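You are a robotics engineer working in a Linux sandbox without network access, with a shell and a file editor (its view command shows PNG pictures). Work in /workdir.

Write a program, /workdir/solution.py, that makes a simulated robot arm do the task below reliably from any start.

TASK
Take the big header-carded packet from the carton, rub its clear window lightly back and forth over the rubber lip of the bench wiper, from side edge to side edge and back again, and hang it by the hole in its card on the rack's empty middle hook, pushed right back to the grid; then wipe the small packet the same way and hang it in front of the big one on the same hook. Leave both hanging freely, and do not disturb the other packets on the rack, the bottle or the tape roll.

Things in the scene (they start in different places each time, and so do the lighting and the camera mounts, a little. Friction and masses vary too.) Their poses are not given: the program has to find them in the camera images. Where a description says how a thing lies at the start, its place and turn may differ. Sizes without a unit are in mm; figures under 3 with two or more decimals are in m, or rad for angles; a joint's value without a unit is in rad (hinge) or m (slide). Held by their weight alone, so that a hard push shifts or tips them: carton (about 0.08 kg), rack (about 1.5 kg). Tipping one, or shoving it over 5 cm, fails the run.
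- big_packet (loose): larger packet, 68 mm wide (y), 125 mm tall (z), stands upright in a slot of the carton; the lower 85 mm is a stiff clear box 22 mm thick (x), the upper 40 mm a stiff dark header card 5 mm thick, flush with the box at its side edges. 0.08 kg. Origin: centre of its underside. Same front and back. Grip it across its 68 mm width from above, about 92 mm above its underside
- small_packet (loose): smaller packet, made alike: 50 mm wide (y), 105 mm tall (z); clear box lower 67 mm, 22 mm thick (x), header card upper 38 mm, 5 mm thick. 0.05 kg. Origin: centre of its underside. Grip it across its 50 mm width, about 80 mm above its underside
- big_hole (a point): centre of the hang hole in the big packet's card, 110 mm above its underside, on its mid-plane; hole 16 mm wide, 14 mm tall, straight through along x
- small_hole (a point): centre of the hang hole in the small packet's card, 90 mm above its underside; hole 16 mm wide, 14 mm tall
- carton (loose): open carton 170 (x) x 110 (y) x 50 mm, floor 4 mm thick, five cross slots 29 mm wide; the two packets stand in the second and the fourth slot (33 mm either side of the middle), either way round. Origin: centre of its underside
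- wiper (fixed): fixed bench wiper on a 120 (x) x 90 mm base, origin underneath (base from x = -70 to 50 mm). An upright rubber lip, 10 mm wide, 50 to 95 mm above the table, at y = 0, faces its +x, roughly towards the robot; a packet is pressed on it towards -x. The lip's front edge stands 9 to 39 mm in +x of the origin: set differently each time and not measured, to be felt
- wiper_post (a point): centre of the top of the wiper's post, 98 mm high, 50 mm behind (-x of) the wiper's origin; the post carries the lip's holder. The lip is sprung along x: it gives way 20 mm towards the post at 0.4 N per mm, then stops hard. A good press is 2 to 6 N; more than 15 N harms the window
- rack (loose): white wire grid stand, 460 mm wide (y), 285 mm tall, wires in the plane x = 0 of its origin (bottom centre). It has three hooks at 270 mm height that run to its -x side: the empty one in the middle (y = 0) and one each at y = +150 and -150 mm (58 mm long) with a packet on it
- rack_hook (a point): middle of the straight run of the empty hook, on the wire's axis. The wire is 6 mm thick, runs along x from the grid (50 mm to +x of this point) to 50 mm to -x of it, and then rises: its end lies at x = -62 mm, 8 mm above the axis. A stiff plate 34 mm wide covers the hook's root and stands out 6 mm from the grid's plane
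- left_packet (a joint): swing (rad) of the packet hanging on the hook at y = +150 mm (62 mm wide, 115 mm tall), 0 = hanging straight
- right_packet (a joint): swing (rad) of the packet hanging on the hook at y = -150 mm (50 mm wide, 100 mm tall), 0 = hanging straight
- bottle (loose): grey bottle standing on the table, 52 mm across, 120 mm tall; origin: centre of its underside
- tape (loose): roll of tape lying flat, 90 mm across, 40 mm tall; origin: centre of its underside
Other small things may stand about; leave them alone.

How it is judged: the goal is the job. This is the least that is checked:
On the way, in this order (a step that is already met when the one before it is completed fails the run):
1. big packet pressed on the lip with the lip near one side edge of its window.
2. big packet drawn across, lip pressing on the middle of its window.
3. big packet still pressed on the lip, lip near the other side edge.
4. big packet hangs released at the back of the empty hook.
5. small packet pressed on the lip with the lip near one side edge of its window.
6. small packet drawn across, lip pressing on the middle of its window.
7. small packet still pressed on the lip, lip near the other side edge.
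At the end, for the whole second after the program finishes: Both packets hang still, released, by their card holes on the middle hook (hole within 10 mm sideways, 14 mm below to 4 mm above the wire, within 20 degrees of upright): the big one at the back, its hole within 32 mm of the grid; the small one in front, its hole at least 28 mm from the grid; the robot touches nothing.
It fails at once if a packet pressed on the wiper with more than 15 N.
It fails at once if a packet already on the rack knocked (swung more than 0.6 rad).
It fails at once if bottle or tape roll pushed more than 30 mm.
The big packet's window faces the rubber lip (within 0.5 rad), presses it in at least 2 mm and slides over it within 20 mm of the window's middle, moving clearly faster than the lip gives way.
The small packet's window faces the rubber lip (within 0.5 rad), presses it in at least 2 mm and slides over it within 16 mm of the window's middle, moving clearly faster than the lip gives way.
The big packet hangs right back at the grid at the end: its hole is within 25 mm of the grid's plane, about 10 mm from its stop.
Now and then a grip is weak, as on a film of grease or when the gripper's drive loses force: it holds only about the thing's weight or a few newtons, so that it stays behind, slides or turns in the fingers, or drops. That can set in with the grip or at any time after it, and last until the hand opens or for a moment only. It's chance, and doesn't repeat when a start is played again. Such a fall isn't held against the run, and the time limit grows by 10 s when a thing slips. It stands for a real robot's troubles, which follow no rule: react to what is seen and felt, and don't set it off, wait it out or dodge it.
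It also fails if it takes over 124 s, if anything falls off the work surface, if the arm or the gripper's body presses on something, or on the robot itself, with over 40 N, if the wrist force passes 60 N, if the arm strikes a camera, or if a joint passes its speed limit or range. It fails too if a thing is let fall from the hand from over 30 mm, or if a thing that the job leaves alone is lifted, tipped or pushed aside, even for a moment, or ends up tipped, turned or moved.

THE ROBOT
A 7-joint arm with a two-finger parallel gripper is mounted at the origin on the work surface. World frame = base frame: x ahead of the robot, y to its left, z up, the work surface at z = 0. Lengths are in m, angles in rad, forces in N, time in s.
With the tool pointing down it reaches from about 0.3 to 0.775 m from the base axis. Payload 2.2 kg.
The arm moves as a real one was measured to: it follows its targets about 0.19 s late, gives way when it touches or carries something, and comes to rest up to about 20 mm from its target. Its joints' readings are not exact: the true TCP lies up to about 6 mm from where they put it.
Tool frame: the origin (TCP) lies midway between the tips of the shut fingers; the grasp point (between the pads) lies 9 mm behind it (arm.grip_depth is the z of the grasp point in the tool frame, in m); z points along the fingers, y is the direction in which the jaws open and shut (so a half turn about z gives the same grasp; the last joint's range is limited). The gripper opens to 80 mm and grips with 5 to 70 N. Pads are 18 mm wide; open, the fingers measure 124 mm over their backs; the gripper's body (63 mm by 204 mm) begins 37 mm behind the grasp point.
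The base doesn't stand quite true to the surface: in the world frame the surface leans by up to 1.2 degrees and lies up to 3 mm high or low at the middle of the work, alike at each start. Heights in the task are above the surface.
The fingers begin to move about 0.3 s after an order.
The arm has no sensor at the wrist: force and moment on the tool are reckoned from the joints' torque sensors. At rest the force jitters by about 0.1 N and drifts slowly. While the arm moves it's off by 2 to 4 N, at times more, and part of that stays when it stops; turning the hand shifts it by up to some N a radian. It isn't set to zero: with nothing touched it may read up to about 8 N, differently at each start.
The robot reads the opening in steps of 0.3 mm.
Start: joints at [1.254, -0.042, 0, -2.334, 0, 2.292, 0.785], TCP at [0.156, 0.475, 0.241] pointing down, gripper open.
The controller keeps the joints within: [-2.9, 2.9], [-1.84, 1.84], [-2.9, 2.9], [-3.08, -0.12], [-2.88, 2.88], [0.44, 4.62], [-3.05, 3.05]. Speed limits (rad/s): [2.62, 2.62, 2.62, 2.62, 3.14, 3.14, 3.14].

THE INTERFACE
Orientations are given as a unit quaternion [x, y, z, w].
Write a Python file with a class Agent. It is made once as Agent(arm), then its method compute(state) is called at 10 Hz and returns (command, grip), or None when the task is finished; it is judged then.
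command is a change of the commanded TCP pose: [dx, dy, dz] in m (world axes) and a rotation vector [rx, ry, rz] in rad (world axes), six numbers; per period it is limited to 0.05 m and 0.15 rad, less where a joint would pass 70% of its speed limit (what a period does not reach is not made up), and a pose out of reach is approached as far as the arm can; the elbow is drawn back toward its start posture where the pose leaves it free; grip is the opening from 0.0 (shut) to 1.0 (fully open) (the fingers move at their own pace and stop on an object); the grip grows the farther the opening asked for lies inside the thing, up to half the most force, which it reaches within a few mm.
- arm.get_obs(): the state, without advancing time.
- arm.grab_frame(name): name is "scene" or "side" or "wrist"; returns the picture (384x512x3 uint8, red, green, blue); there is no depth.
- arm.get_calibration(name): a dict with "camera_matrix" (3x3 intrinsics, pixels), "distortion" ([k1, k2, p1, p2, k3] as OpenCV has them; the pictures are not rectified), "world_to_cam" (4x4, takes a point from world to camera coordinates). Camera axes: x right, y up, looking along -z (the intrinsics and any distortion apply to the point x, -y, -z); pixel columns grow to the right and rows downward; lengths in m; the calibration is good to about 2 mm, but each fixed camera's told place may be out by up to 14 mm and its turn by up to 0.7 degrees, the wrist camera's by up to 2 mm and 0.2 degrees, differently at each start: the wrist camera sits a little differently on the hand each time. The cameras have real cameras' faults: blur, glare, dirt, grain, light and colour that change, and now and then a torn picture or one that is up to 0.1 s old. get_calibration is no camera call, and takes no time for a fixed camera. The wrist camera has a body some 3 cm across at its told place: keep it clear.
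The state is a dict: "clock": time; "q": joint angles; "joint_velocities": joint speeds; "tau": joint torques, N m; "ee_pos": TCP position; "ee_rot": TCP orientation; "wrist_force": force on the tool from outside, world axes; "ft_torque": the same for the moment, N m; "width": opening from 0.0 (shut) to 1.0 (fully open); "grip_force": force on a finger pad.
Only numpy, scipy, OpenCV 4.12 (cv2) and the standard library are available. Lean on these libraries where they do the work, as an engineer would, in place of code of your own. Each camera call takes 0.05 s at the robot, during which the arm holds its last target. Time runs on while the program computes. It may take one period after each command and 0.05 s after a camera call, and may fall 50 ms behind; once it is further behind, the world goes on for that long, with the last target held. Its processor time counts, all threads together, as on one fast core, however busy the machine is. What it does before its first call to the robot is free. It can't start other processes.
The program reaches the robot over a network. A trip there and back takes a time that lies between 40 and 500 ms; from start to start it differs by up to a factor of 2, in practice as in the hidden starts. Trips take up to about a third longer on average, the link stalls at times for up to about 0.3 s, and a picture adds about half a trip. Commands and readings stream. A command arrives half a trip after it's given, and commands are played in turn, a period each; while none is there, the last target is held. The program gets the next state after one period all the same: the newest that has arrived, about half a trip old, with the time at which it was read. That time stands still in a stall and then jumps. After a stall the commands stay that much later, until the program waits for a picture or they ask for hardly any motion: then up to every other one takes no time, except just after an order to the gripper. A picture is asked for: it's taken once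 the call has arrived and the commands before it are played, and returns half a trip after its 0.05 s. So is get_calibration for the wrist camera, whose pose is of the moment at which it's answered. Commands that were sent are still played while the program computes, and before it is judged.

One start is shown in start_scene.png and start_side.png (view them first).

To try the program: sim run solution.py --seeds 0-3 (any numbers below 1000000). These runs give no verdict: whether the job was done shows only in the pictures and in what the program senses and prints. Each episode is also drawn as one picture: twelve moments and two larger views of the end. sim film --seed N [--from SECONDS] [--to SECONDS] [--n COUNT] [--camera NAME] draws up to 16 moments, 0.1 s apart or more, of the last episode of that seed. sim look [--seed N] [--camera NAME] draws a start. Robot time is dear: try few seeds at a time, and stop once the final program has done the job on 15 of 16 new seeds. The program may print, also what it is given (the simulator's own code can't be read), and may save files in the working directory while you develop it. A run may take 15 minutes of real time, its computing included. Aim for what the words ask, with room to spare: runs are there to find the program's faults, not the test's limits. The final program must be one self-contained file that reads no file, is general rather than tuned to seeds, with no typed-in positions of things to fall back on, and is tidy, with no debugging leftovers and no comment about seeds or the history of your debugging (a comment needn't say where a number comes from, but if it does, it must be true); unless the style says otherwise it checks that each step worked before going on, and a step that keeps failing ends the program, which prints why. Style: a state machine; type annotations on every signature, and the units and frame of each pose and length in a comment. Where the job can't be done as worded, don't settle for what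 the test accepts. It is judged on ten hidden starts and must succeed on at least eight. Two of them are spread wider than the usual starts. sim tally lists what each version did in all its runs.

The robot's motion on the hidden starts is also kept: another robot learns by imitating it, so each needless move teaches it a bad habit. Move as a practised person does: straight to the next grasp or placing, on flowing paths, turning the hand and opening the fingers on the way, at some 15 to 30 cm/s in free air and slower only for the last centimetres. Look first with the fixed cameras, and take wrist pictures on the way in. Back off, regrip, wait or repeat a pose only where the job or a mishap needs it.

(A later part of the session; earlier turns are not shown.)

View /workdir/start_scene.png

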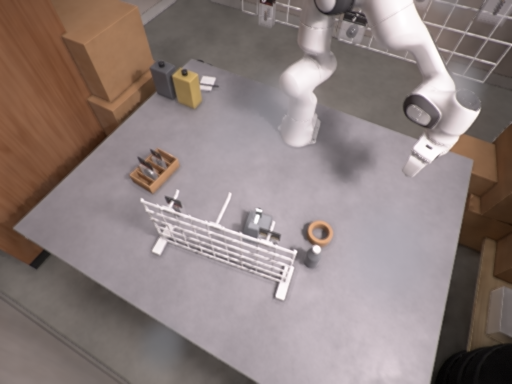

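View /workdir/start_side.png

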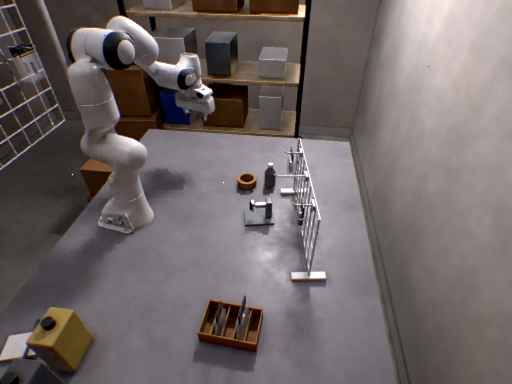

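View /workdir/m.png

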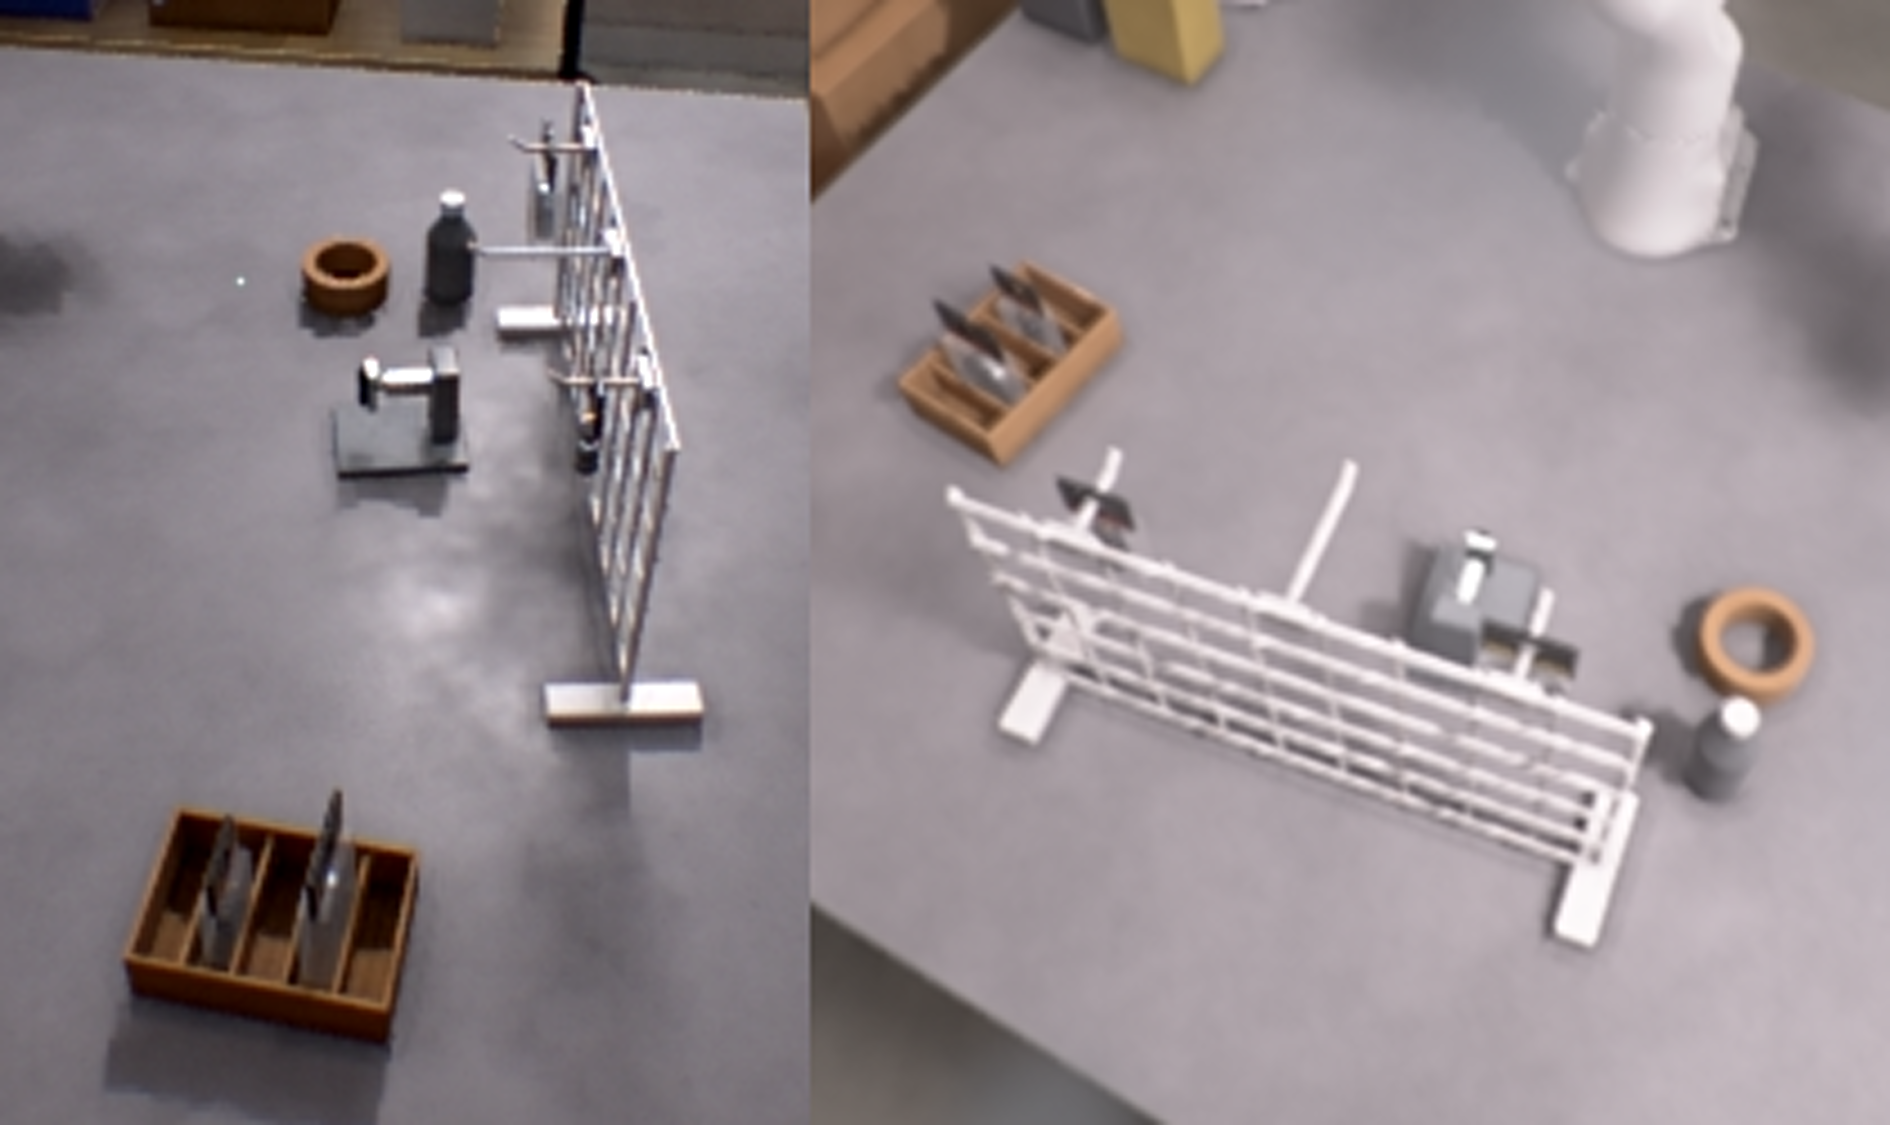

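```bash
cd /workdir; rm data/p0*; cat > probe0.py <<'E'
import numpy as np, pickle, time, os
class Agent:
    def __init__(s, arm): s.arm=arm
    def compute(s, st):
        a=s.arm; d={'st':st}
        for n in ('scene','side'):
            d[n]=a.grab_frame(n); d[n+'_c']=a.get_calibration(n)
        f=f'/workdir/data/tmp_{int(abs(d["side_c"]["world_to_cam"][0,3])*1e9)}.pkl'
        print('FILE',f, a.get_obs()['clock'])
        pickle.dump(d,open(f,'wb'))
        return None
E
cat > ren.py <<'E'
import sys,re,os
pre=sys.argv[1]
for l in sys.stdin:
    print(l,end='')
    m=re.match(r'seed (\d+)',l)
    if m: s=m.group(1)
    m=re.search(r'FILE (\S+)',l)
    if m and os.path.exists(m.group(1)): os.rename(m.group(1),f'/workdir/data/{pre}_{s}.pkl')
E
sim run probe0.py --seeds 0-31 | python3 ren.py fix | grep seed | tr '\n' ' '; ls data | wc -l
cat > util.py <<'E'
import numpy as np, cv2, pickle
from scipy.spatial.transform import Rotation as Rot
np.set_printoptions(precision=4,suppress=True,linewidth=160)
def load(n): return pickle.load(open(f'/workdir/data/{n}.pkl','rb'))
def proj(c,P):
    T=np.diag([1,-1,-1,1])@c['world_to_cam']; P=np.asarray(P,float); sh=P.shape[:-1]
    X=P.reshape(-1,3)@T[:3,:3].T+T[:3,3]
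    return cv2.projectPoints(X,np.zeros(3),np.zeros(3),c['camera_matrix'],c['distortion'])[0].reshape(*sh,2)
def back(c,uv,z):
    T=np.linalg.inv(np.diag([1,-1,-1,1])@c['world_to_cam'])
    n=cv2.undistortPoints(np.array(uv,float).reshape(-1,1,2),c['camera_matrix'],c['distortion']).reshape(-1,2)
    d=np.c_[n,np.ones(len(n))]@T[:3,:3].T
    return T[:3,3]+d*((z-T[2,3])/d[:,2])[:,None]
def tile(ims,n):
    ims=list(ims)
    while len(ims)%n: ims.append(np.zeros_like(ims[0]))
    return np.vstack([np.hstack(ims[i:i+n]) for i in range(0,len(ims),n)])
def save(im,f='m.png'): cv2.imwrite('/workdir/'+f,im[...,::-1] if im.ndim==3 else im)
E
python3 -c "
from util import *
ims=[]
X,Y=np.meshgrid(np.arange(.25,.85,.0025),np.arange(.5,-.5,-.0025))
for s in range(32):
    d=load(f'fix_{s}');uv=proj(d['side_c'],np.dstack([X,Y,0*X])).astype('f')
    im=cv2.remap(d['side'],uv[...,0],uv[...,1],1); im=np.clip(im*(130/np.median(im)),0,255).astype('uint8')
    for x in np.arange(.3,.85,.1):
      for y in np.arange(-.4,.5,.1): cv2.circle(im,(int((x-.25)/.0025),int((.5-y)/.0025)),1,(255,0,0),-1)
    cv2.putText(im,str(s),(5,20),0,.6,(255,255,0),2);ims.append(im)
save(tile(ims,8))"
```

View /workdir/m.png

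```text
seed 0: ran (2.18 s) seed 1: ran (2.29 s) seed 2: ran (2.19 s) seed 3: ran (1.93 s) seed 4: ran (2.25 s) seed 5: ran (2.12 s) seed 6: ran (1.96 s) seed 7: ran (2.0 s) seed 8: ran (1.94 s) seed 9: ran (2.1 s) seed 10: ran (2.23 s) seed 11: ran (2.29 s) seed 12: ran (1.91 s) seed 13: ran (1.93 s) seed 14: ran (1.92 s) seed 15: ran (2.28 s) seed 16: ran (1.97 s) seed 17: ran (2.05 s) seed 18: ran (1.96 s) seed 19: ran (2.35 s) seed 20: ran (2.28 s) seed 21: ran (1.96 s) seed 22: ran (1.92 s) seed 23: ran (1.92 s) seed 24: ran (2.21 s) seed 25: ran (1.93 s) seed 26: ran (2.34 s) seed 27: ran (2.35 s) seed 28: ran (2.14 s) seed 29: ran (2.12 s) seed 30: ran (2.11 s) seed 31: ran (2.25 s) 40
```

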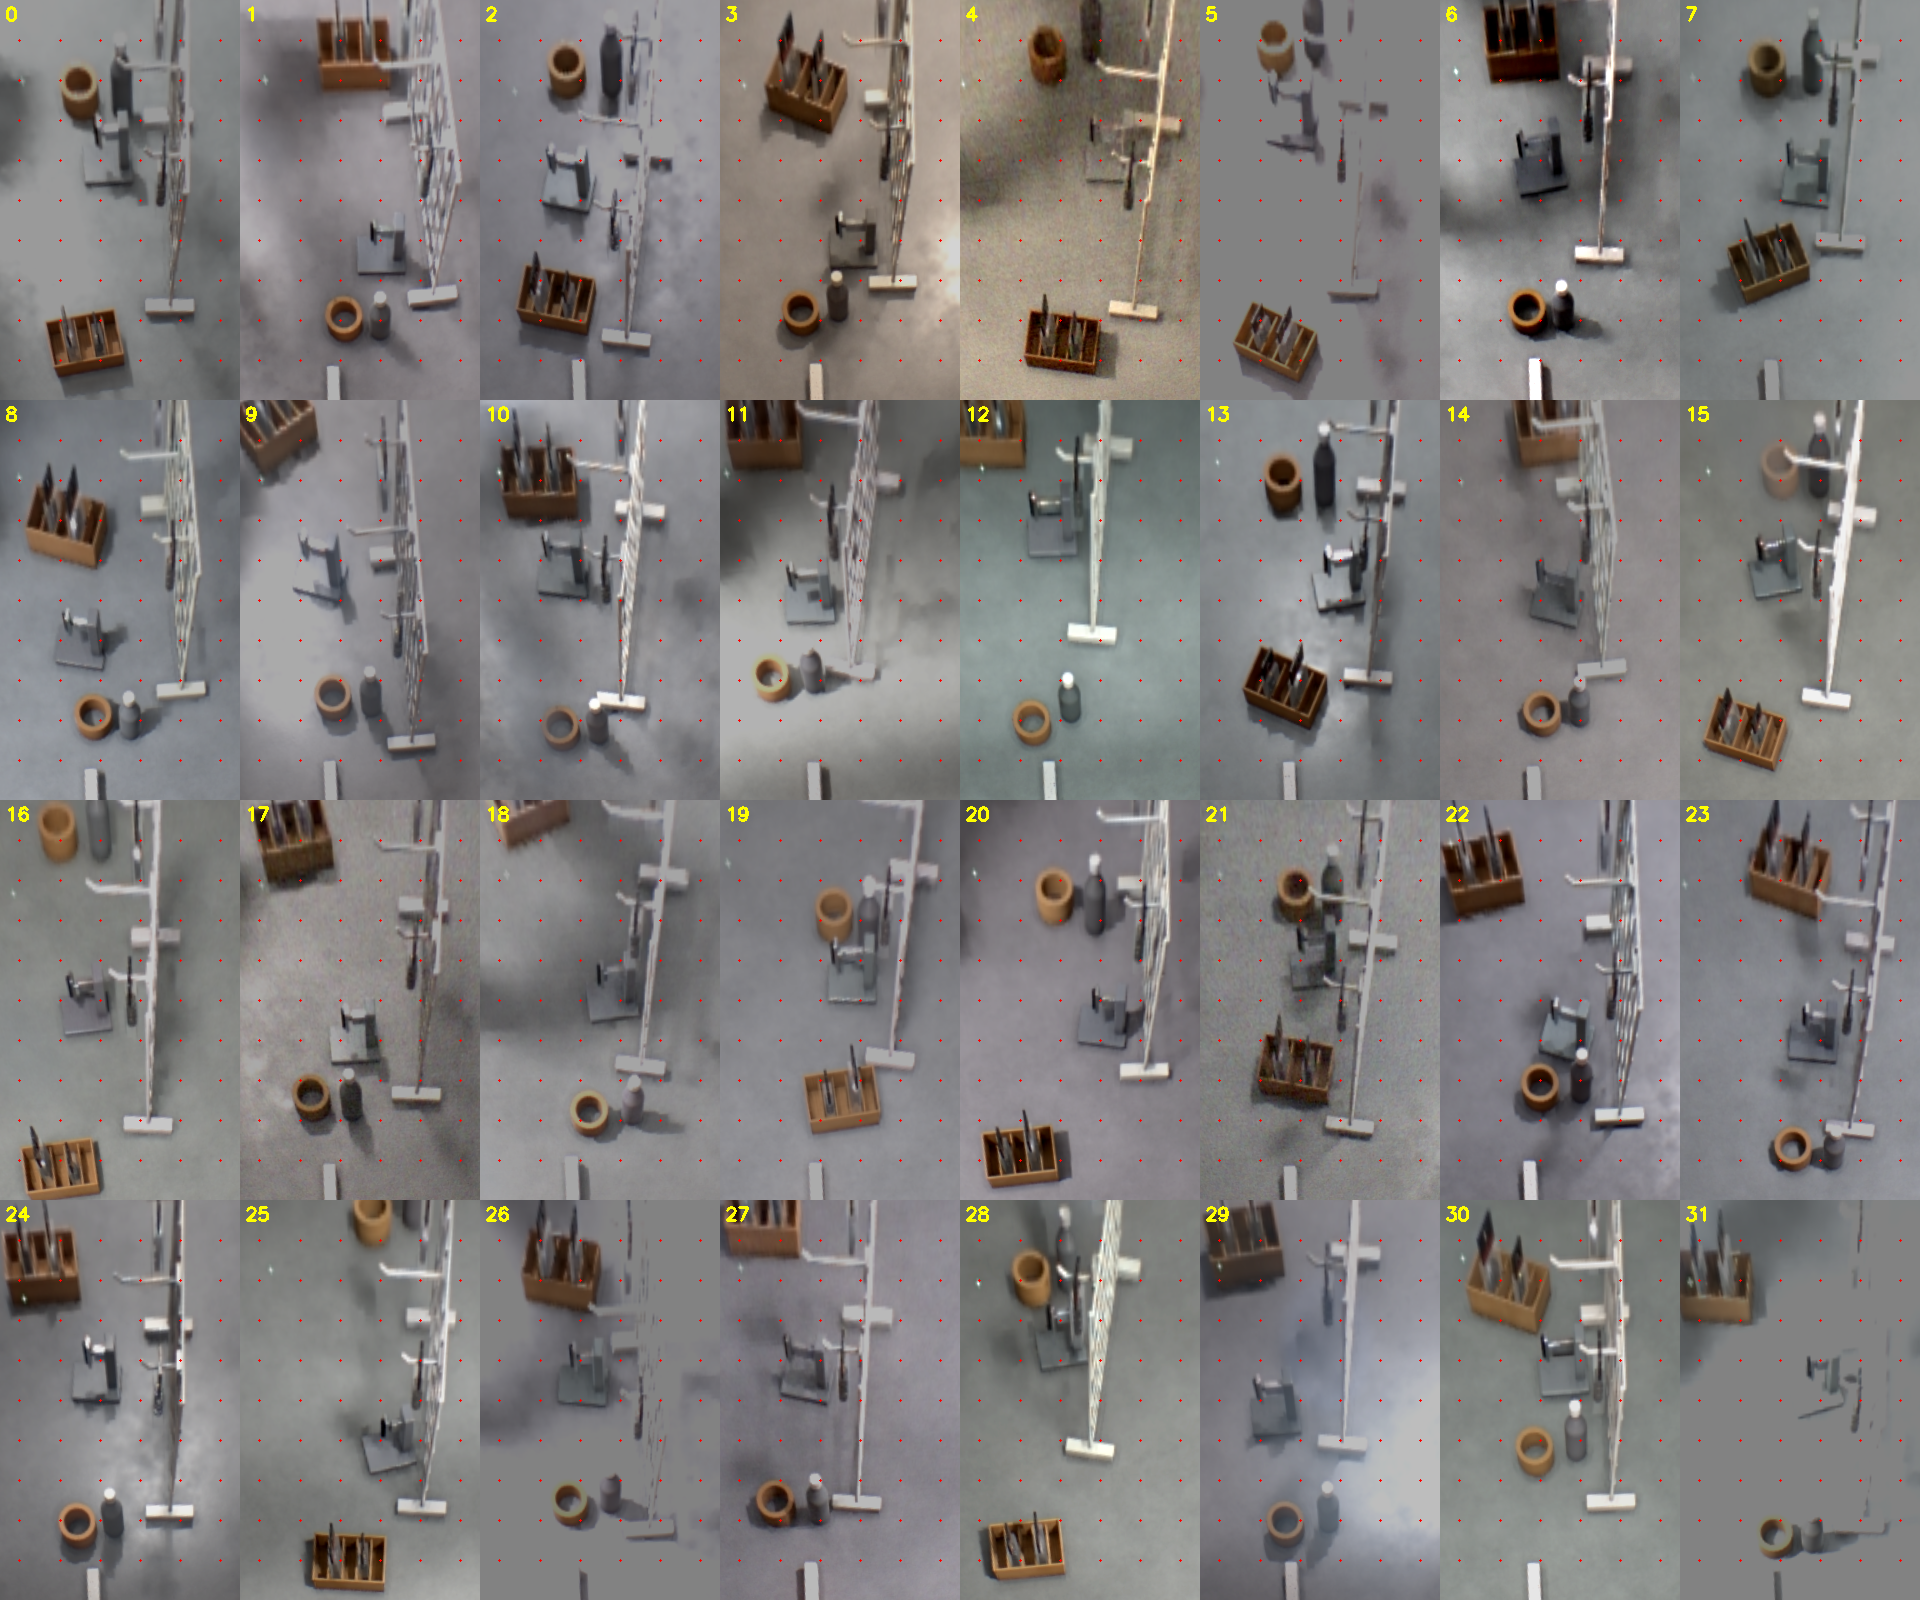

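```bash
cd /workdir; cat > probe1.py <<'E'
import numpy as np, pickle, time, os
from scipy.spatial.transform import Rotation as R
def rot(yaw,pitch=0): return R.from_euler('z',yaw)*R.from_euler('y',pitch)*R.from_euler('x',np.pi)
class Agent:
    def __init__(s, arm): s.arm=arm; s.g=None; s.log=[]; s.pics=[]
    def compute(s, st):
        s.st=st
        if s.g is None:
            s.p=st['ee_pos'].copy(); s.r=R.from_quat(st['ee_rot']); s.g=s.run()
        try: p,r=next(s.g)
        except StopIteration:
            f=f'/workdir/data/tmp_{time.time()}.pkl'; pickle.dump(dict(log=s.log,pics=s.pics),open(f,'wb')); print('FILE',f); return None
        c=np.r_[p-s.p,(r*s.r.inv()).as_rotvec()]; s.p,s.r=p,r
        s.log.append((st,p,r.as_quat()))
        return c,1.0
    def go(s,p,r,v=.2,hold=10):
        p=np.array(p,float);p0,r0=s.p,s.r; w=(r*r0.inv()).as_rotvec()
        n=int(max(np.linalg.norm(p-p0)/v,np.linalg.norm(w)/.6,.3)*10)+1
        for i in range(1,n+1):
            u=.5-.5*np.cos(np.pi*i/n); yield p0+(p-p0)*u,R.from_rotvec(w*u)*r0
        for i in range(hold): yield s.p,s.r
    def pic(s):
        a=s.arm; t0=a.get_obs()['clock']; im=a.grab_frame('wrist'); o=a.get_obs(); c=a.get_calibration('wrist'); s.pics.append((im,c,o,a.get_obs())); print(t0,o['clock'],a.get_obs()['clock'])
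    def run(s):
        for p,r in [((.45,.08,.33),rot(0)),((.46,.08,.17),rot(0)),((.40,0.03,.2),rot(0)),((.52,0,.26),rot(0)),((.56,0,.33),rot(0)),((.50,-.1,.33),rot(0,-.5)),((.42,-.355,.25),rot(0,-.3)),((.44,-.355,.16),rot(.1)),((.40,-.355,.16),rot(.1))]:
            yield from s.go(p,r); s.pic()
        p=s.p.copy()
        for d in np.eye(3):
            for k in (1,-1):
                yield from s.go(s.p+d*k*.02,s.r,v=.012,hold=6)
E
sim run probe1.py --seeds 0 | python3 ren.py p1
cat > an1.py <<'E'
from util import *
d=load('p1_0')
for im,c,o,o2 in d['pics']:
    T=np.linalg.inv(c['world_to_cam']); R=Rot.from_quat(o2['ee_rot'])
    print(R.inv().apply(T[:3,3]-o2['ee_pos']), (R.inv()*Rot.from_matrix(T[:3,:3])).as_rotvec(), o2['ee_pos']-o['ee_pos'])
save(tile([cv2.resize(p[0],None,fx=1.3,fy=1.3) for p in d['pics']],3))
for i,(st,p,q) in enumerate(d['log']):
    if i%2==0: print(i,'%.2f'%st['clock'],p*1000//1,np.round((st['ee_pos']-p)*1000,1),np.round((Rot.from_quat(st['ee_rot'])*Rot.from_quat(q).inv()).as_rotvec()*1000),np.round(st['wrist_force'],1))
E
python3 an1.py
```

View /workdir/m.png

```text
seed 0: ran (39.07 s)
  peaks (forces smoothed over 0.04 s; joint_speed as a share of its limit): {'wrist_N': 1.67, 'joint_speed': 0.37}
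  printed:
    3.475 3.925 4.1833
    6.0833 6.525 6.7833
    8.2833 8.725 8.9833
    10.6833 11.125 11.3833
    12.8833 13.325 13.5833
    15.4833 15.925 16.1833
    18.5833 19.025 19.2833
    20.8833 21.325 21.5833
    22.9833 23.425 23.6833
    FILE /workdir/data/tmp_1799219862.00324.pkl
seed 0 drawn, picture: /workdir/pics/film_35_0.png
1 run
[ 0.0733 -0.0054 -0.0905] [2.0354 2.0351 0.352 ] [ 0.     -0.0002 -0.0001]
[ 0.0733 -0.0053 -0.0905] [2.0353 2.0352 0.352 ] [ 0.     -0.0001 -0.    ]
[ 0.0733 -0.0053 -0.0905] [2.0353 2.0352 0.352 ] [ 0.     -0.0001  0.    ]
[ 0.0733 -0.0053 -0.0904] [2.0353 2.0352 0.352 ] [ 0.     -0.0001  0.    ]
[ 0.0733 -0.0053 -0.0904] [2.0353 2.0351 0.352 ] [ 0. -0.  0.]
[ 0.0733 -0.0053 -0.0905] [2.0353 2.0352 0.352 ] [-0.     -0.0001  0.    ]
[ 0.0733 -0.0053 -0.0904] [2.0353 2.0351 0.3521] [-0.0001 -0.0001  0.    ]
[ 0.0733 -0.0053 -0.0905] [2.0353 2.0352 0.352 ] [-0.0001 -0.0002  0.    ]
[ 0.0733 -0.0053 -0.0905] [2.0353 2.0352 0.352 ] [-0. -0. -0.]
0 0.00 [156. 473. 239.] [-1.1  1.4 -0.3] [-0.  0.  5.] [ 1.5  1.  -1.6]
2 0.07 [165. 462. 242.] [-9.6 12.8 -3. ] [-0.  0. 41.] [ 1.5  1.  -1.7]
4 0.28 [181. 440. 247.] [-26.  35.  -8.] [ -0.   0. 111.] [ 1.5  0.9 -1.5]
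6 0.47 [205. 408. 254.] [-48.4  65.9 -15.5] [ -1.   1. 209.] [ 0.6  1.  -3.4]
8 0.68 [234. 369. 263.] [-65.4  96.3 -26. ] [ -5.   4. 296.] [-0.4  2.4 -3.6]
10 0.88 [267. 324. 273.] [-76.3 119.5 -32.6] [ -1.   6. 359.] [ 0.5  2.7 -1.9]
12 1.07 [302. 277. 284.] [-83.7 133.7 -34.9] [  3.   5. 401.] [ 0.7  1.1 -2.7]
14 1.27 [338. 230. 295.] [-86.5 138.4 -34.8] [  3.   4. 422.] [ 2.1  1.1 -0.9]
16 1.48 [371. 185. 305.] [-84.7 135.  -33.4] [  3.   3. 420.] [ 1.7  1.  -3.2]
18 1.68 [400. 146. 314.] [-78.7 124.2 -30.5] [  5.   1. 395.] [ 2.6  0.3 -2. ]
20 1.88 [423. 114. 321.] [-70.4 106.1 -28.7] [  9.  -4. 348.] [ 4.4 -0.  -3.3]
22 2.08 [440.  92. 327.] [-59.2  83.  -25.5] [ 14.  -8. 283.] [ 3.5 -1.4 -2.1]
24 2.27 [448.  81. 329.] [-44.3  56.4 -16.2] [ 21. -16. 202.] [ 2.4 -1.5 -1.7]
26 2.48 [450.  80. 330.] [-25.6  28.1  -8.1] [ 19. -22. 115.] [ 4.9 -3.  -2.8]
28 2.67 [450.  80. 330.] [-10.7   8.4  -4.6] [  9. -24.  56.] [ 4.8 -1.6 -2.2]
30 2.88 [450.  80. 330.] [-2.5 -1.7 -4. ] [  2. -23.  28.] [ 5.1 -3.2 -2.6]
32 3.08 [450.  80. 330.] [-1.1 -2.1 -4.2] [ -1. -22.  23.] [ 7.  -2.1 -2.8]
34 3.27 [450.  80. 330.] [-1.4 -1.  -3.9] [ -3. -22.  20.] [ 5.9 -2.8 -2. ]
36 3.48 [450.  80. 325.] [-1.8 -1.1  1.2] [ -4. -22.  16.] [ 4.8 -2.8 -1.7]
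38 4.38 [452.  80. 290.] [-4.1 -1.1 36.3] [ -6. -22.   7.] [ 4.5 -2.5 -2.4]
40 4.58 [455.  80. 236.] [-7.4 -1.1 90.1] [ -6. -22.   7.] [ 4.5 -2.3 -2.2]
42 4.78 [458.  80. 188.] [-10.7  -1.3 130.5] [-10.  -8.   3.] [ 3.8 -3.1 -1. ]
44 4.98 [460.  80. 170.] [ -8.5  -0.2 113.3] [-10.  -6.  -4.] [ 5.2 -4.3 -0.5]
46 5.17 [460.  80. 170.] [-5.9  0.3 59.4] [-12.  -2.  -7.] [ 3.6 -3.  -1.5]
48 5.38 [460.  80. 170.] [-4.  -0.1 12.2] [-16.   8.  -7.] [ 5.3 -1.9 -2.1]
50 5.58 [460.  80. 170.] [-3.4 -0.5 -4.1] [-20.  16.  -8.] [ 4.7 -3.1 -3.3]
52 5.78 [460.  80. 170.] [-3.2 -0.6 -4.2] [-20.  16.  -8.] [ 4.8 -3.1 -2.2]
54 5.98 [460.  80. 170.] [-3.1 -0.7 -4.2] [-19.  16.  -8.] [ 4.7 -2.9 -2.3]
56 6.88 [439.  62. 180.] [ 17.6  16.5 -14.6] [-19.  16.  -8.] [ 4.9 -2.3 -2.7]
58 7.08 [405.  34. 197.] [ 51.1  44.5 -31.3] [-19.  16.  -8.] [ 5.1 -2.4 -2.7]
60 7.28 [400.  30. 200.] [ 56.9  47.1 -33.6] [-18.  15.  -9.] [ 6.8 -1.8 -3. ]
62 7.48 [400.  30. 200.] [ 43.3  29.1 -26.4] [-10.  11. -12.] [ 6.5 -2.1 -2.7]
64 7.68 [400.  30. 200.] [18.4  5.3 -9.9] [ -2.   2. -18.] [ 4.4 -3.7 -2. ]
66 7.88 [400.  30. 200.] [ 6.9  2.2 -1.6] [  6. -11. -18.] [ 5.  -3.3 -1.2]
68 8.08 [400.  30. 200.] [ 4.6  2.9 -2.3] [  6.  -9. -16.] [ 6.2 -2.3 -2.1]
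70 8.28 [405.  28. 202.] [-1.5  4.7 -5.3] [  4.  -9. -15.] [ 5.5 -2.7 -1.6]
72 9.18 [446.  18. 223.] [-42.1  14.1 -25.5] [  0.  -9. -14.] [ 5.1 -2.9 -1.5]
74 9.38 [497.   5. 248.] [-92.8  26.6 -50.9] [  0.  -9. -13.] [ 5.5 -2.4 -2.2]
76 9.58 [520.   0. 260.] [-107.6   28.7  -55.2] [  0. -18. -11.] [ 2.2 -2.6 -2.5]
78 9.78 [520.   0. 260.] [-72.4  18.2 -27.9] [ -6. -31.  -8.] [ 4.3 -3.9 -2.4]
80 9.98 [520.   0. 260.] [-25.4   5.   -2.1] [-10. -34.  -9.] [ 5.9 -3.9 -1.8]
82 10.18 [520.   0. 260.] [-4.1  0.  -0.9] [-14. -26. -10.] [ 5.9 -3.5 -2.3]
84 10.38 [520.   0. 260.] [-1.4 -0.2 -4.8] [-16. -19. -10.] [ 4.6 -3.4 -1.5]
86 10.58 [520.   0. 260.] [-1.3 -0.4 -4.5] [-16. -19. -10.] [ 4.7 -2.8 -1.6]
88 11.47 [533.   0. 284.] [-15.   -0.5 -28.5] [-16. -19. -10.] [ 4.4 -3.  -1.9]
90 11.68 [556.   0. 323.] [-37.4  -0.5 -67.7] [-16. -19. -10.] [ 4.5 -2.7 -1.6]
92 11.88 [560.   0. 330.] [-39.6  -0.5 -70.3] [-16. -17. -10.] [ 5.2 -3.5 -3.4]
94 12.08 [560.   0. 330.] [-25.5  -0.7 -39.2] [-17. -16. -11.] [ 4.2 -2.4 -1.1]
96 12.28 [560.   0. 330.] [-8.4 -0.7 -3.3] [-16. -25. -12.] [ 4.7 -3.2 -0.6]
98 12.48 [560.   0. 330.] [-3.1 -0.7  0.3] [-16. -24. -11.] [ 6.5 -2.9 -1.3]
100 12.68 [560.   0. 330.] [-2.5 -0.6 -4. ] [-17. -17. -11.] [ 5.1 -2.8 -2.5]
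102 12.88 [558.  -4. 330.] [-0.3  2.4 -4.2] [-17.  -2. -11.] [ 5.5 -2.3 -1.7]
104 13.78 [545. -25. 330.] [13.1 24.3 -3.8] [-16. 108. -12.] [ 5.5 -2.7 -1.5]
106 13.98 [524. -59. 330.] [33.3 57.9 -3.8] [-15. 276. -14.] [ 5.3 -2.4 -1.2]
108 14.18 [507. -89. 330.] [53.4 80.7 -3.7] [-14. 405. -13.] [ 5.8 -2.9 -0.9]
110 14.38 [ 500. -100.  330.] [59.5 65.9 -5.3] [-14. 342. -11.] [ 5.5 -3.2 -0.7]
112 14.58 [ 500. -100.  330.] [40.6 27.3 -4.1] [-10. 181. -10.] [ 5.8 -2.9 -2.2]
114 14.78 [ 500. -100.  330.] [16.2  1.5 -3.1] [ -6.  62. -10.] [ 4.4 -3.6 -0.1]
116 14.98 [ 500. -100.  330.] [ 3.5 -1.6 -3.3] [-2. 28. -8.] [ 3.7 -2.3 -0.6]
118 15.18 [ 500. -100.  330.] [ 2.2 -1.2 -3. ] [-0. 24. -8.] [ 3.8 -3.3  0.9]
120 15.38 [ 500. -100.  330.] [ 2.2 -1.  -3. ] [ 1. 24. -7.] [ 3.5 -4.   0.3]
122 16.28 [ 496. -113.  326.] [ 6.5 12.8  1.3] [ 3. 13. -6.] [ 4.7 -2.6 -0.4]
124 16.48 [ 484. -149.  314.] [17.6 48.2 12.4] [  3. -15.  -6.] [ 5.  -2.9 -0.2]
126 16.68 [ 468. -200.  298.] [33.  97.7 28. ] [  2. -55.  -5.] [ 4.2 -1.9 -0.4]
128 16.88 [ 451. -256.  281.] [ 44.8 137.4  41.7] [ -1. -96.  -4.] [ 6.1 -2.9  1.2]
130 17.08 [ 435. -307.  265.] [ 46.3 145.8  47.1] [  -8. -122.   -7.] [ 3.8 -2.1  2. ]
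132 17.28 [ 423. -343.  253.] [ 34.  128.5  38.8] [  -8. -112.  -10.] [ 5.  -1.6 -0.5]
134 17.48 [ 420. -355.  250.] [17.4 87.5 26.5] [ -7. -82. -11.] [ 4.3 -3.6 -0.9]
136 17.68 [ 420. -355.  250.] [ 2.6 41.4 12.8] [ -9. -45. -13.] [ 4.4 -2.4 -0.5]
138 17.88 [ 420. -355.  250.] [-4.7 11.3  2.1] [-13. -15. -14.] [ 5.3 -3.6 -1.7]
140 18.08 [ 420. -355.  250.] [-5.2  0.8 -2.8] [-16.  -2. -16.] [ 5.9 -2.2  0.1]
142 18.28 [ 420. -355.  250.] [-2.9  1.7 -2.8] [-17.  -1. -12.] [ 5.2 -3.4 -1.6]
144 18.48 [ 420. -355.  250.] [-2.7  1.8 -2.6] [-17.  -1. -12.] [ 5.1 -4.4 -0.8]
146 19.38 [ 425. -355.  227.] [-8.2  1.4 19.9] [-14. -76. -37.] [ 4.9 -3.5 -0.9]
148 19.58 [ 435. -355.  182.] [-18.2   1.4  64.9] [  -7. -226.  -85.] [ 5.3 -3.6 -1.1]
150 19.78 [ 440. -355.  160.] [-22.8   3.2  84.8] [   2. -293. -105.] [ 4.7 -3.6  0.7]
152 19.98 [ 440. -355.  160.] [-20.5   7.1  63.1] [   5. -212.  -54.] [ 4.5 -3.4  1. ]
154 20.18 [ 440. -355.  160.] [-10.4   8.8  20.4] [  0. -80.  -6.] [ 4.8 -2.8 -2.4]
156 20.38 [ 440. -355.  160.] [-1.3  6.1 -5.9] [ -4. -24.  12.] [ 5.7 -3.5 -3.2]
158 20.58 [ 440. -355.  160.] [ 0.   2.1 -7.3] [ -4. -18.  14.] [ 5.9 -1.2 -1.9]
160 20.78 [ 440. -355.  160.] [ 0.1 -0.1 -6. ] [ -5. -19.  13.] [ 5.4 -1.4 -2.1]
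162 21.68 [ 420. -355.  160.] [20.5  0.1 -6.7] [ -3. -18.  13.] [ 5.  -1.  -2.3]
164 21.88 [ 400. -355.  160.] [40.5  0.1 -6.8] [ -3. -18.  13.] [ 4.9 -0.8 -1.7]
166 22.08 [ 400. -355.  160.] [39.1 -1.5 -6.9] [ -4. -17.  12.] [ 5.8 -1.1 -1.6]
168 22.28 [ 400. -355.  160.] [21.5 -6.2 -9.2] [-0. -3. -4.] [ 4.8 -1.8 -2.2]
170 22.48 [ 400. -355.  160.] [ 5.5 -6.8 -7.6] [  5.   3. -17.] [ 4.1 -2.8 -2.4]
172 22.68 [ 400. -355.  160.] [ 4.9 -3.8 -5.4] [  6.  -0. -13.] [ 4.9 -3.2 -3.4]
174 22.88 [ 400. -355.  160.] [ 5.5 -2.6 -5.7] [ 7. -0. -9.] [ 5.4 -1.4 -2.6]
176 23.78 [ 400. -355.  160.] [ 4.2 -2.9 -6.1] [ 9. -1. -6.] [ 4.9 -2.7 -2. ]
178 23.98 [ 402. -355.  160.] [ 2.3 -2.9 -6.1] [ 9. -0. -6.] [ 4.8 -2.8 -2.2]
180 24.18 [ 405. -355.  160.] [-0.5 -2.8 -6.1] [ 9. -1. -5.] [ 5.1 -3.  -2. ]
182 24.38 [ 409. -355.  160.] [-3.6 -2.3 -6.2] [10. -1. -3.] [ 5.4 -3.9 -1.3]
184 24.58 [ 412. -355.  160.] [-6.4 -1.2 -6.3] [11. -1.  0.] [ 4.8 -2.  -1.3]
186 24.78 [ 416. -355.  160.] [-8.4  0.4 -6.4] [12. -2.  4.] [ 2.9 -1.  -1.9]
188 24.98 [ 418. -355.  160.] [-9.1  2.  -6.3] [12. -3.  9.] [ 4.5 -2.8 -2.3]
190 25.18 [ 419. -355.  160.] [-7.6  2.5 -4.8] [11. -6. 12.] [ 4.2 -2.1 -4. ]
192 25.38 [ 420. -355.  160.] [-5.1  2.9 -3.4] [ 9. -9. 13.] [ 5.3 -2.4 -2.5]
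194 25.58 [ 420. -355.  160.] [-3.3  3.3 -2.4] [  7. -11.  13.] [ 5.  -2.6 -1.9]
196 25.78 [ 420. -355.  160.] [-2.5  3.3 -2. ] [  6. -12.  13.] [ 4.6 -2.4 -0.4]
198 25.98 [ 419. -355.  160.] [-2.3  3.2 -1.9] [  6. -12.  13.] [ 4.5 -2.6 -0.1]
200 26.18 [ 418. -355.  160.] [-1.   3.2 -2. ] [  6. -12.  13.] [ 4.6 -2.6 -0.2]
202 26.38 [ 416. -355.  160.] [ 1.4  3.2 -2. ] [  6. -12.  13.] [ 4.1 -2.9 -0.6]
204 26.58 [ 412. -355.  160.] [ 4.5  3.  -2. ] [  6. -12.  13.] [ 3.9 -3.  -0.7]
206 26.78 [ 409. -355.  160.] [ 7.5  2.2 -2. ] [  6. -12.  12.] [ 4.9 -3.8 -1.4]
208 26.92 [ 405. -355.  160.] [10.3  1.3 -2. ] [  6. -12.  11.] [ 4.4 -3.6 -2.2]
210 27.18 [ 402. -355.  160.] [11.3 -0.9 -2. ] [  5. -11.   7.] [ 5.9 -1.7 -2.5]
212 27.38 [ 400. -355.  160.] [12.  -2.1 -2.2] [  5. -11.   4.] [ 6.2 -2.4 -2.9]
214 27.58 [ 400. -355.  160.] [11.  -2.3 -3.2] [ 7. -9.  3.] [ 5.2 -1.6 -1.6]
216 27.78 [ 400. -355.  160.] [ 8.3 -2.8 -4.6] [ 9. -5.  0.] [ 4.  -2.8 -1.9]
218 27.98 [ 400. -355.  160.] [ 6.3 -3.1 -5.7] [10. -3. -2.] [ 3.2 -2.6 -1.9]
220 28.18 [ 400. -355.  160.] [ 5.4 -3.2 -6.2] [11. -2. -3.] [ 4.2 -2.1 -2.1]
222 28.38 [ 400. -355.  160.] [ 5.3 -3.8 -6.3] [11. -2. -2.] [ 4.5 -2.2 -1.9]
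224 28.58 [ 400. -353.  160.] [ 5.4 -5.7 -6.3] [11. -2. -2.] [ 4.8 -2.1 -2.2]
226 28.78 [ 400. -350.  160.] [ 5.3 -8.7 -6.3] [11. -2. -2.] [ 4.8 -1.9 -1.9]
228 28.98 [ 400. -346.  160.] [  5.4 -12.   -6.4] [12. -2. -1.] [ 4.8 -2.5 -2. ]
230 29.18 [ 400. -343.  160.] [  5.4 -14.2  -6.5] [13. -2.  1.] [ 4.4 -3.  -2.2]
232 29.38 [ 400. -339.  160.] [  5.4 -15.   -6.5] [14. -1.  4.] [ 4.8 -3.  -3. ]
234 29.58 [ 400. -337.  160.] [  5.  -14.2  -6.4] [16. -0.  8.] [ 3.4 -2.  -2.8]
236 29.78 [ 400. -336.  160.] [  4.6 -12.1  -6.3] [18.  0. 11.] [ 4.3 -1.1 -2.1]
238 29.98 [ 400. -335.  160.] [ 4.1 -8.8 -6.1] [20.  1. 12.] [ 5.1 -1.8 -1.4]
240 30.15 [ 400. -335.  160.] [ 3.8 -6.5 -5.9] [21.  2. 12.] [ 5.4 -2.4 -1.4]
242 30.38 [ 400. -335.  160.] [ 3.4 -4.3 -5.7] [21.  3. 12.] [ 5.9 -2.  -2.9]
244 30.58 [ 400. -336.  160.] [ 3.1 -3.5 -5.6] [22.  3. 12.] [ 6.1 -2.8 -2.2]
246 30.78 [ 400. -337.  160.] [ 3.1 -2.1 -5.6] [22.  3. 12.] [ 6.4 -2.5 -1.6]
248 30.98 [ 400. -339.  160.] [ 3.   0.4 -5.6] [22.  3. 12.] [ 6.3 -2.8 -1.6]
250 31.18 [ 400. -343.  160.] [ 3.1  3.7 -5.6] [22.  3. 12.] [ 6.2 -2.7 -1.6]
252 31.38 [ 400. -346.  160.] [ 3.1  7.3 -5.6] [22.  3. 12.] [ 6.4 -2.5 -1.6]
254 31.58 [ 400. -350.  160.] [ 2.8 10.5 -5.6] [22.  3. 11.] [ 5.8 -2.5 -1.7]
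256 31.78 [ 400. -353.  160.] [ 1.4 11.8 -5.6] [21.  3.  7.] [ 5.5 -2.2 -1.7]
258 31.98 [ 400. -355.  160.] [-0.3 11.7 -5.5] [21.  4.  3.] [ 6.1 -2.2 -2.2]
260 32.18 [ 400. -355.  160.] [-0.9  9.9 -4.6] [19.  2. -1.] [ 5.3 -2.9 -1.9]
262 32.38 [ 400. -355.  160.] [-1.1  7.6 -3.5] [17. -0. -3.] [ 4.9 -1.1 -1.6]
264 32.58 [ 400. -355.  160.] [-1.2  6.1 -2.8] [15. -1. -5.] [ 5.  -2.5 -2.8]
266 32.78 [ 400. -355.  160.] [-1.3  5.7 -2.6] [15. -2. -6.] [ 4.3 -3.1 -1.5]
268 32.98 [ 400. -355.  160.] [-1.3  5.6 -3.2] [15. -2. -6.] [ 4.  -2.9 -1.3]
270 33.18 [ 400. -355.  162.] [-1.3  5.6 -5.2] [15. -1. -6.] [ 4.3 -2.6 -1.1]
272 33.38 [ 400. -355.  165.] [-1.4  5.5 -8.1] [15. -1. -6.] [ 4.6 -2.4 -1.5]
274 33.58 [ 400. -355.  169.] [ -1.1   5.2 -11.3] [14. -2. -6.] [ 3.9 -2.4 -2.2]
276 33.78 [ 400. -355.  172.] [ -0.4   4.4 -14.1] [12. -4. -6.] [ 4.2 -1.8 -2.5]
278 33.98 [ 400. -355.  176.] [  0.8   3.3 -16. ] [10. -6. -6.] [ 4.3 -3.1 -2.5]
280 34.18 [ 400. -355.  178.] [  2.1   2.1 -16.8] [ 7. -9. -6.] [ 4.7 -1.6 -1.9]
282 34.38 [ 400. -355.  179.] [  3.1   1.2 -15.4] [  4. -13.  -6.] [ 5.7 -3.3 -2.5]
284 34.58 [ 400. -355.  180.] [  3.7   0.6 -12.4] [  0. -17.  -5.] [ 5.2 -2.2 -1.3]
286 34.77 [ 400. -355.  180.] [  3.7   0.6 -10.2] [ -1. -18.  -5.] [ 5.  -2.  -1.2]
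288 34.98 [ 400. -355.  180.] [ 3.6  0.6 -8.8] [ -1. -19.  -5.] [ 5.5 -2.1 -2.3]
290 35.18 [ 400. -355.  179.] [ 3.6  0.6 -8.5] [ -1. -19.  -5.] [ 5.3 -2.  -2.7]
292 35.38 [ 400. -355.  178.] [ 3.6  0.6 -7.1] [ -1. -19.  -5.] [ 5.4 -2.3 -2.5]
294 35.58 [ 400. -355.  176.] [ 3.5  0.5 -4.7] [ -1. -19.  -5.] [ 5.3 -2.5 -2.5]
296 35.78 [ 400. -355.  172.] [ 3.5  0.5 -1.4] [ -1. -18.  -6.] [ 5.2 -2.7 -2.6]
298 35.98 [ 400. -355.  169.] [3.5 0.5 2.3] [ -1. -18.  -6.] [ 5.1 -2.5 -2.3]
300 36.18 [ 400. -355.  165.] [3.4 0.4 5.8] [ -1. -18.  -6.] [ 5.4 -2.7 -2.2]
302 36.38 [ 400. -355.  162.] [3.4 0.4 8.6] [ -1. -18.  -6.] [ 4.9 -2.8 -2.3]
304 36.58 [ 400. -355.  160.] [2.8 0.8 8.3] [  2. -15.  -6.] [ 5.1 -2.2 -0.7]
306 36.78 [ 400. -355.  160.] [1.9 1.5 5.5] [  6. -10.  -6.] [ 4.5 -2.6 -1.6]
308 36.98 [ 400. -355.  160.] [1.2 2.  2.7] [10. -6. -6.] [ 5.6 -2.  -1.7]
310 37.18 [ 400. -355.  160.] [0.8 2.3 1. ] [12. -4. -6.] [ 5.4 -2.9 -1.3]
312 37.38 [ 400. -355.  160.] [0.7 2.4 0.5] [12. -3. -6.] [ 5.5 -4.2 -1.1]
```

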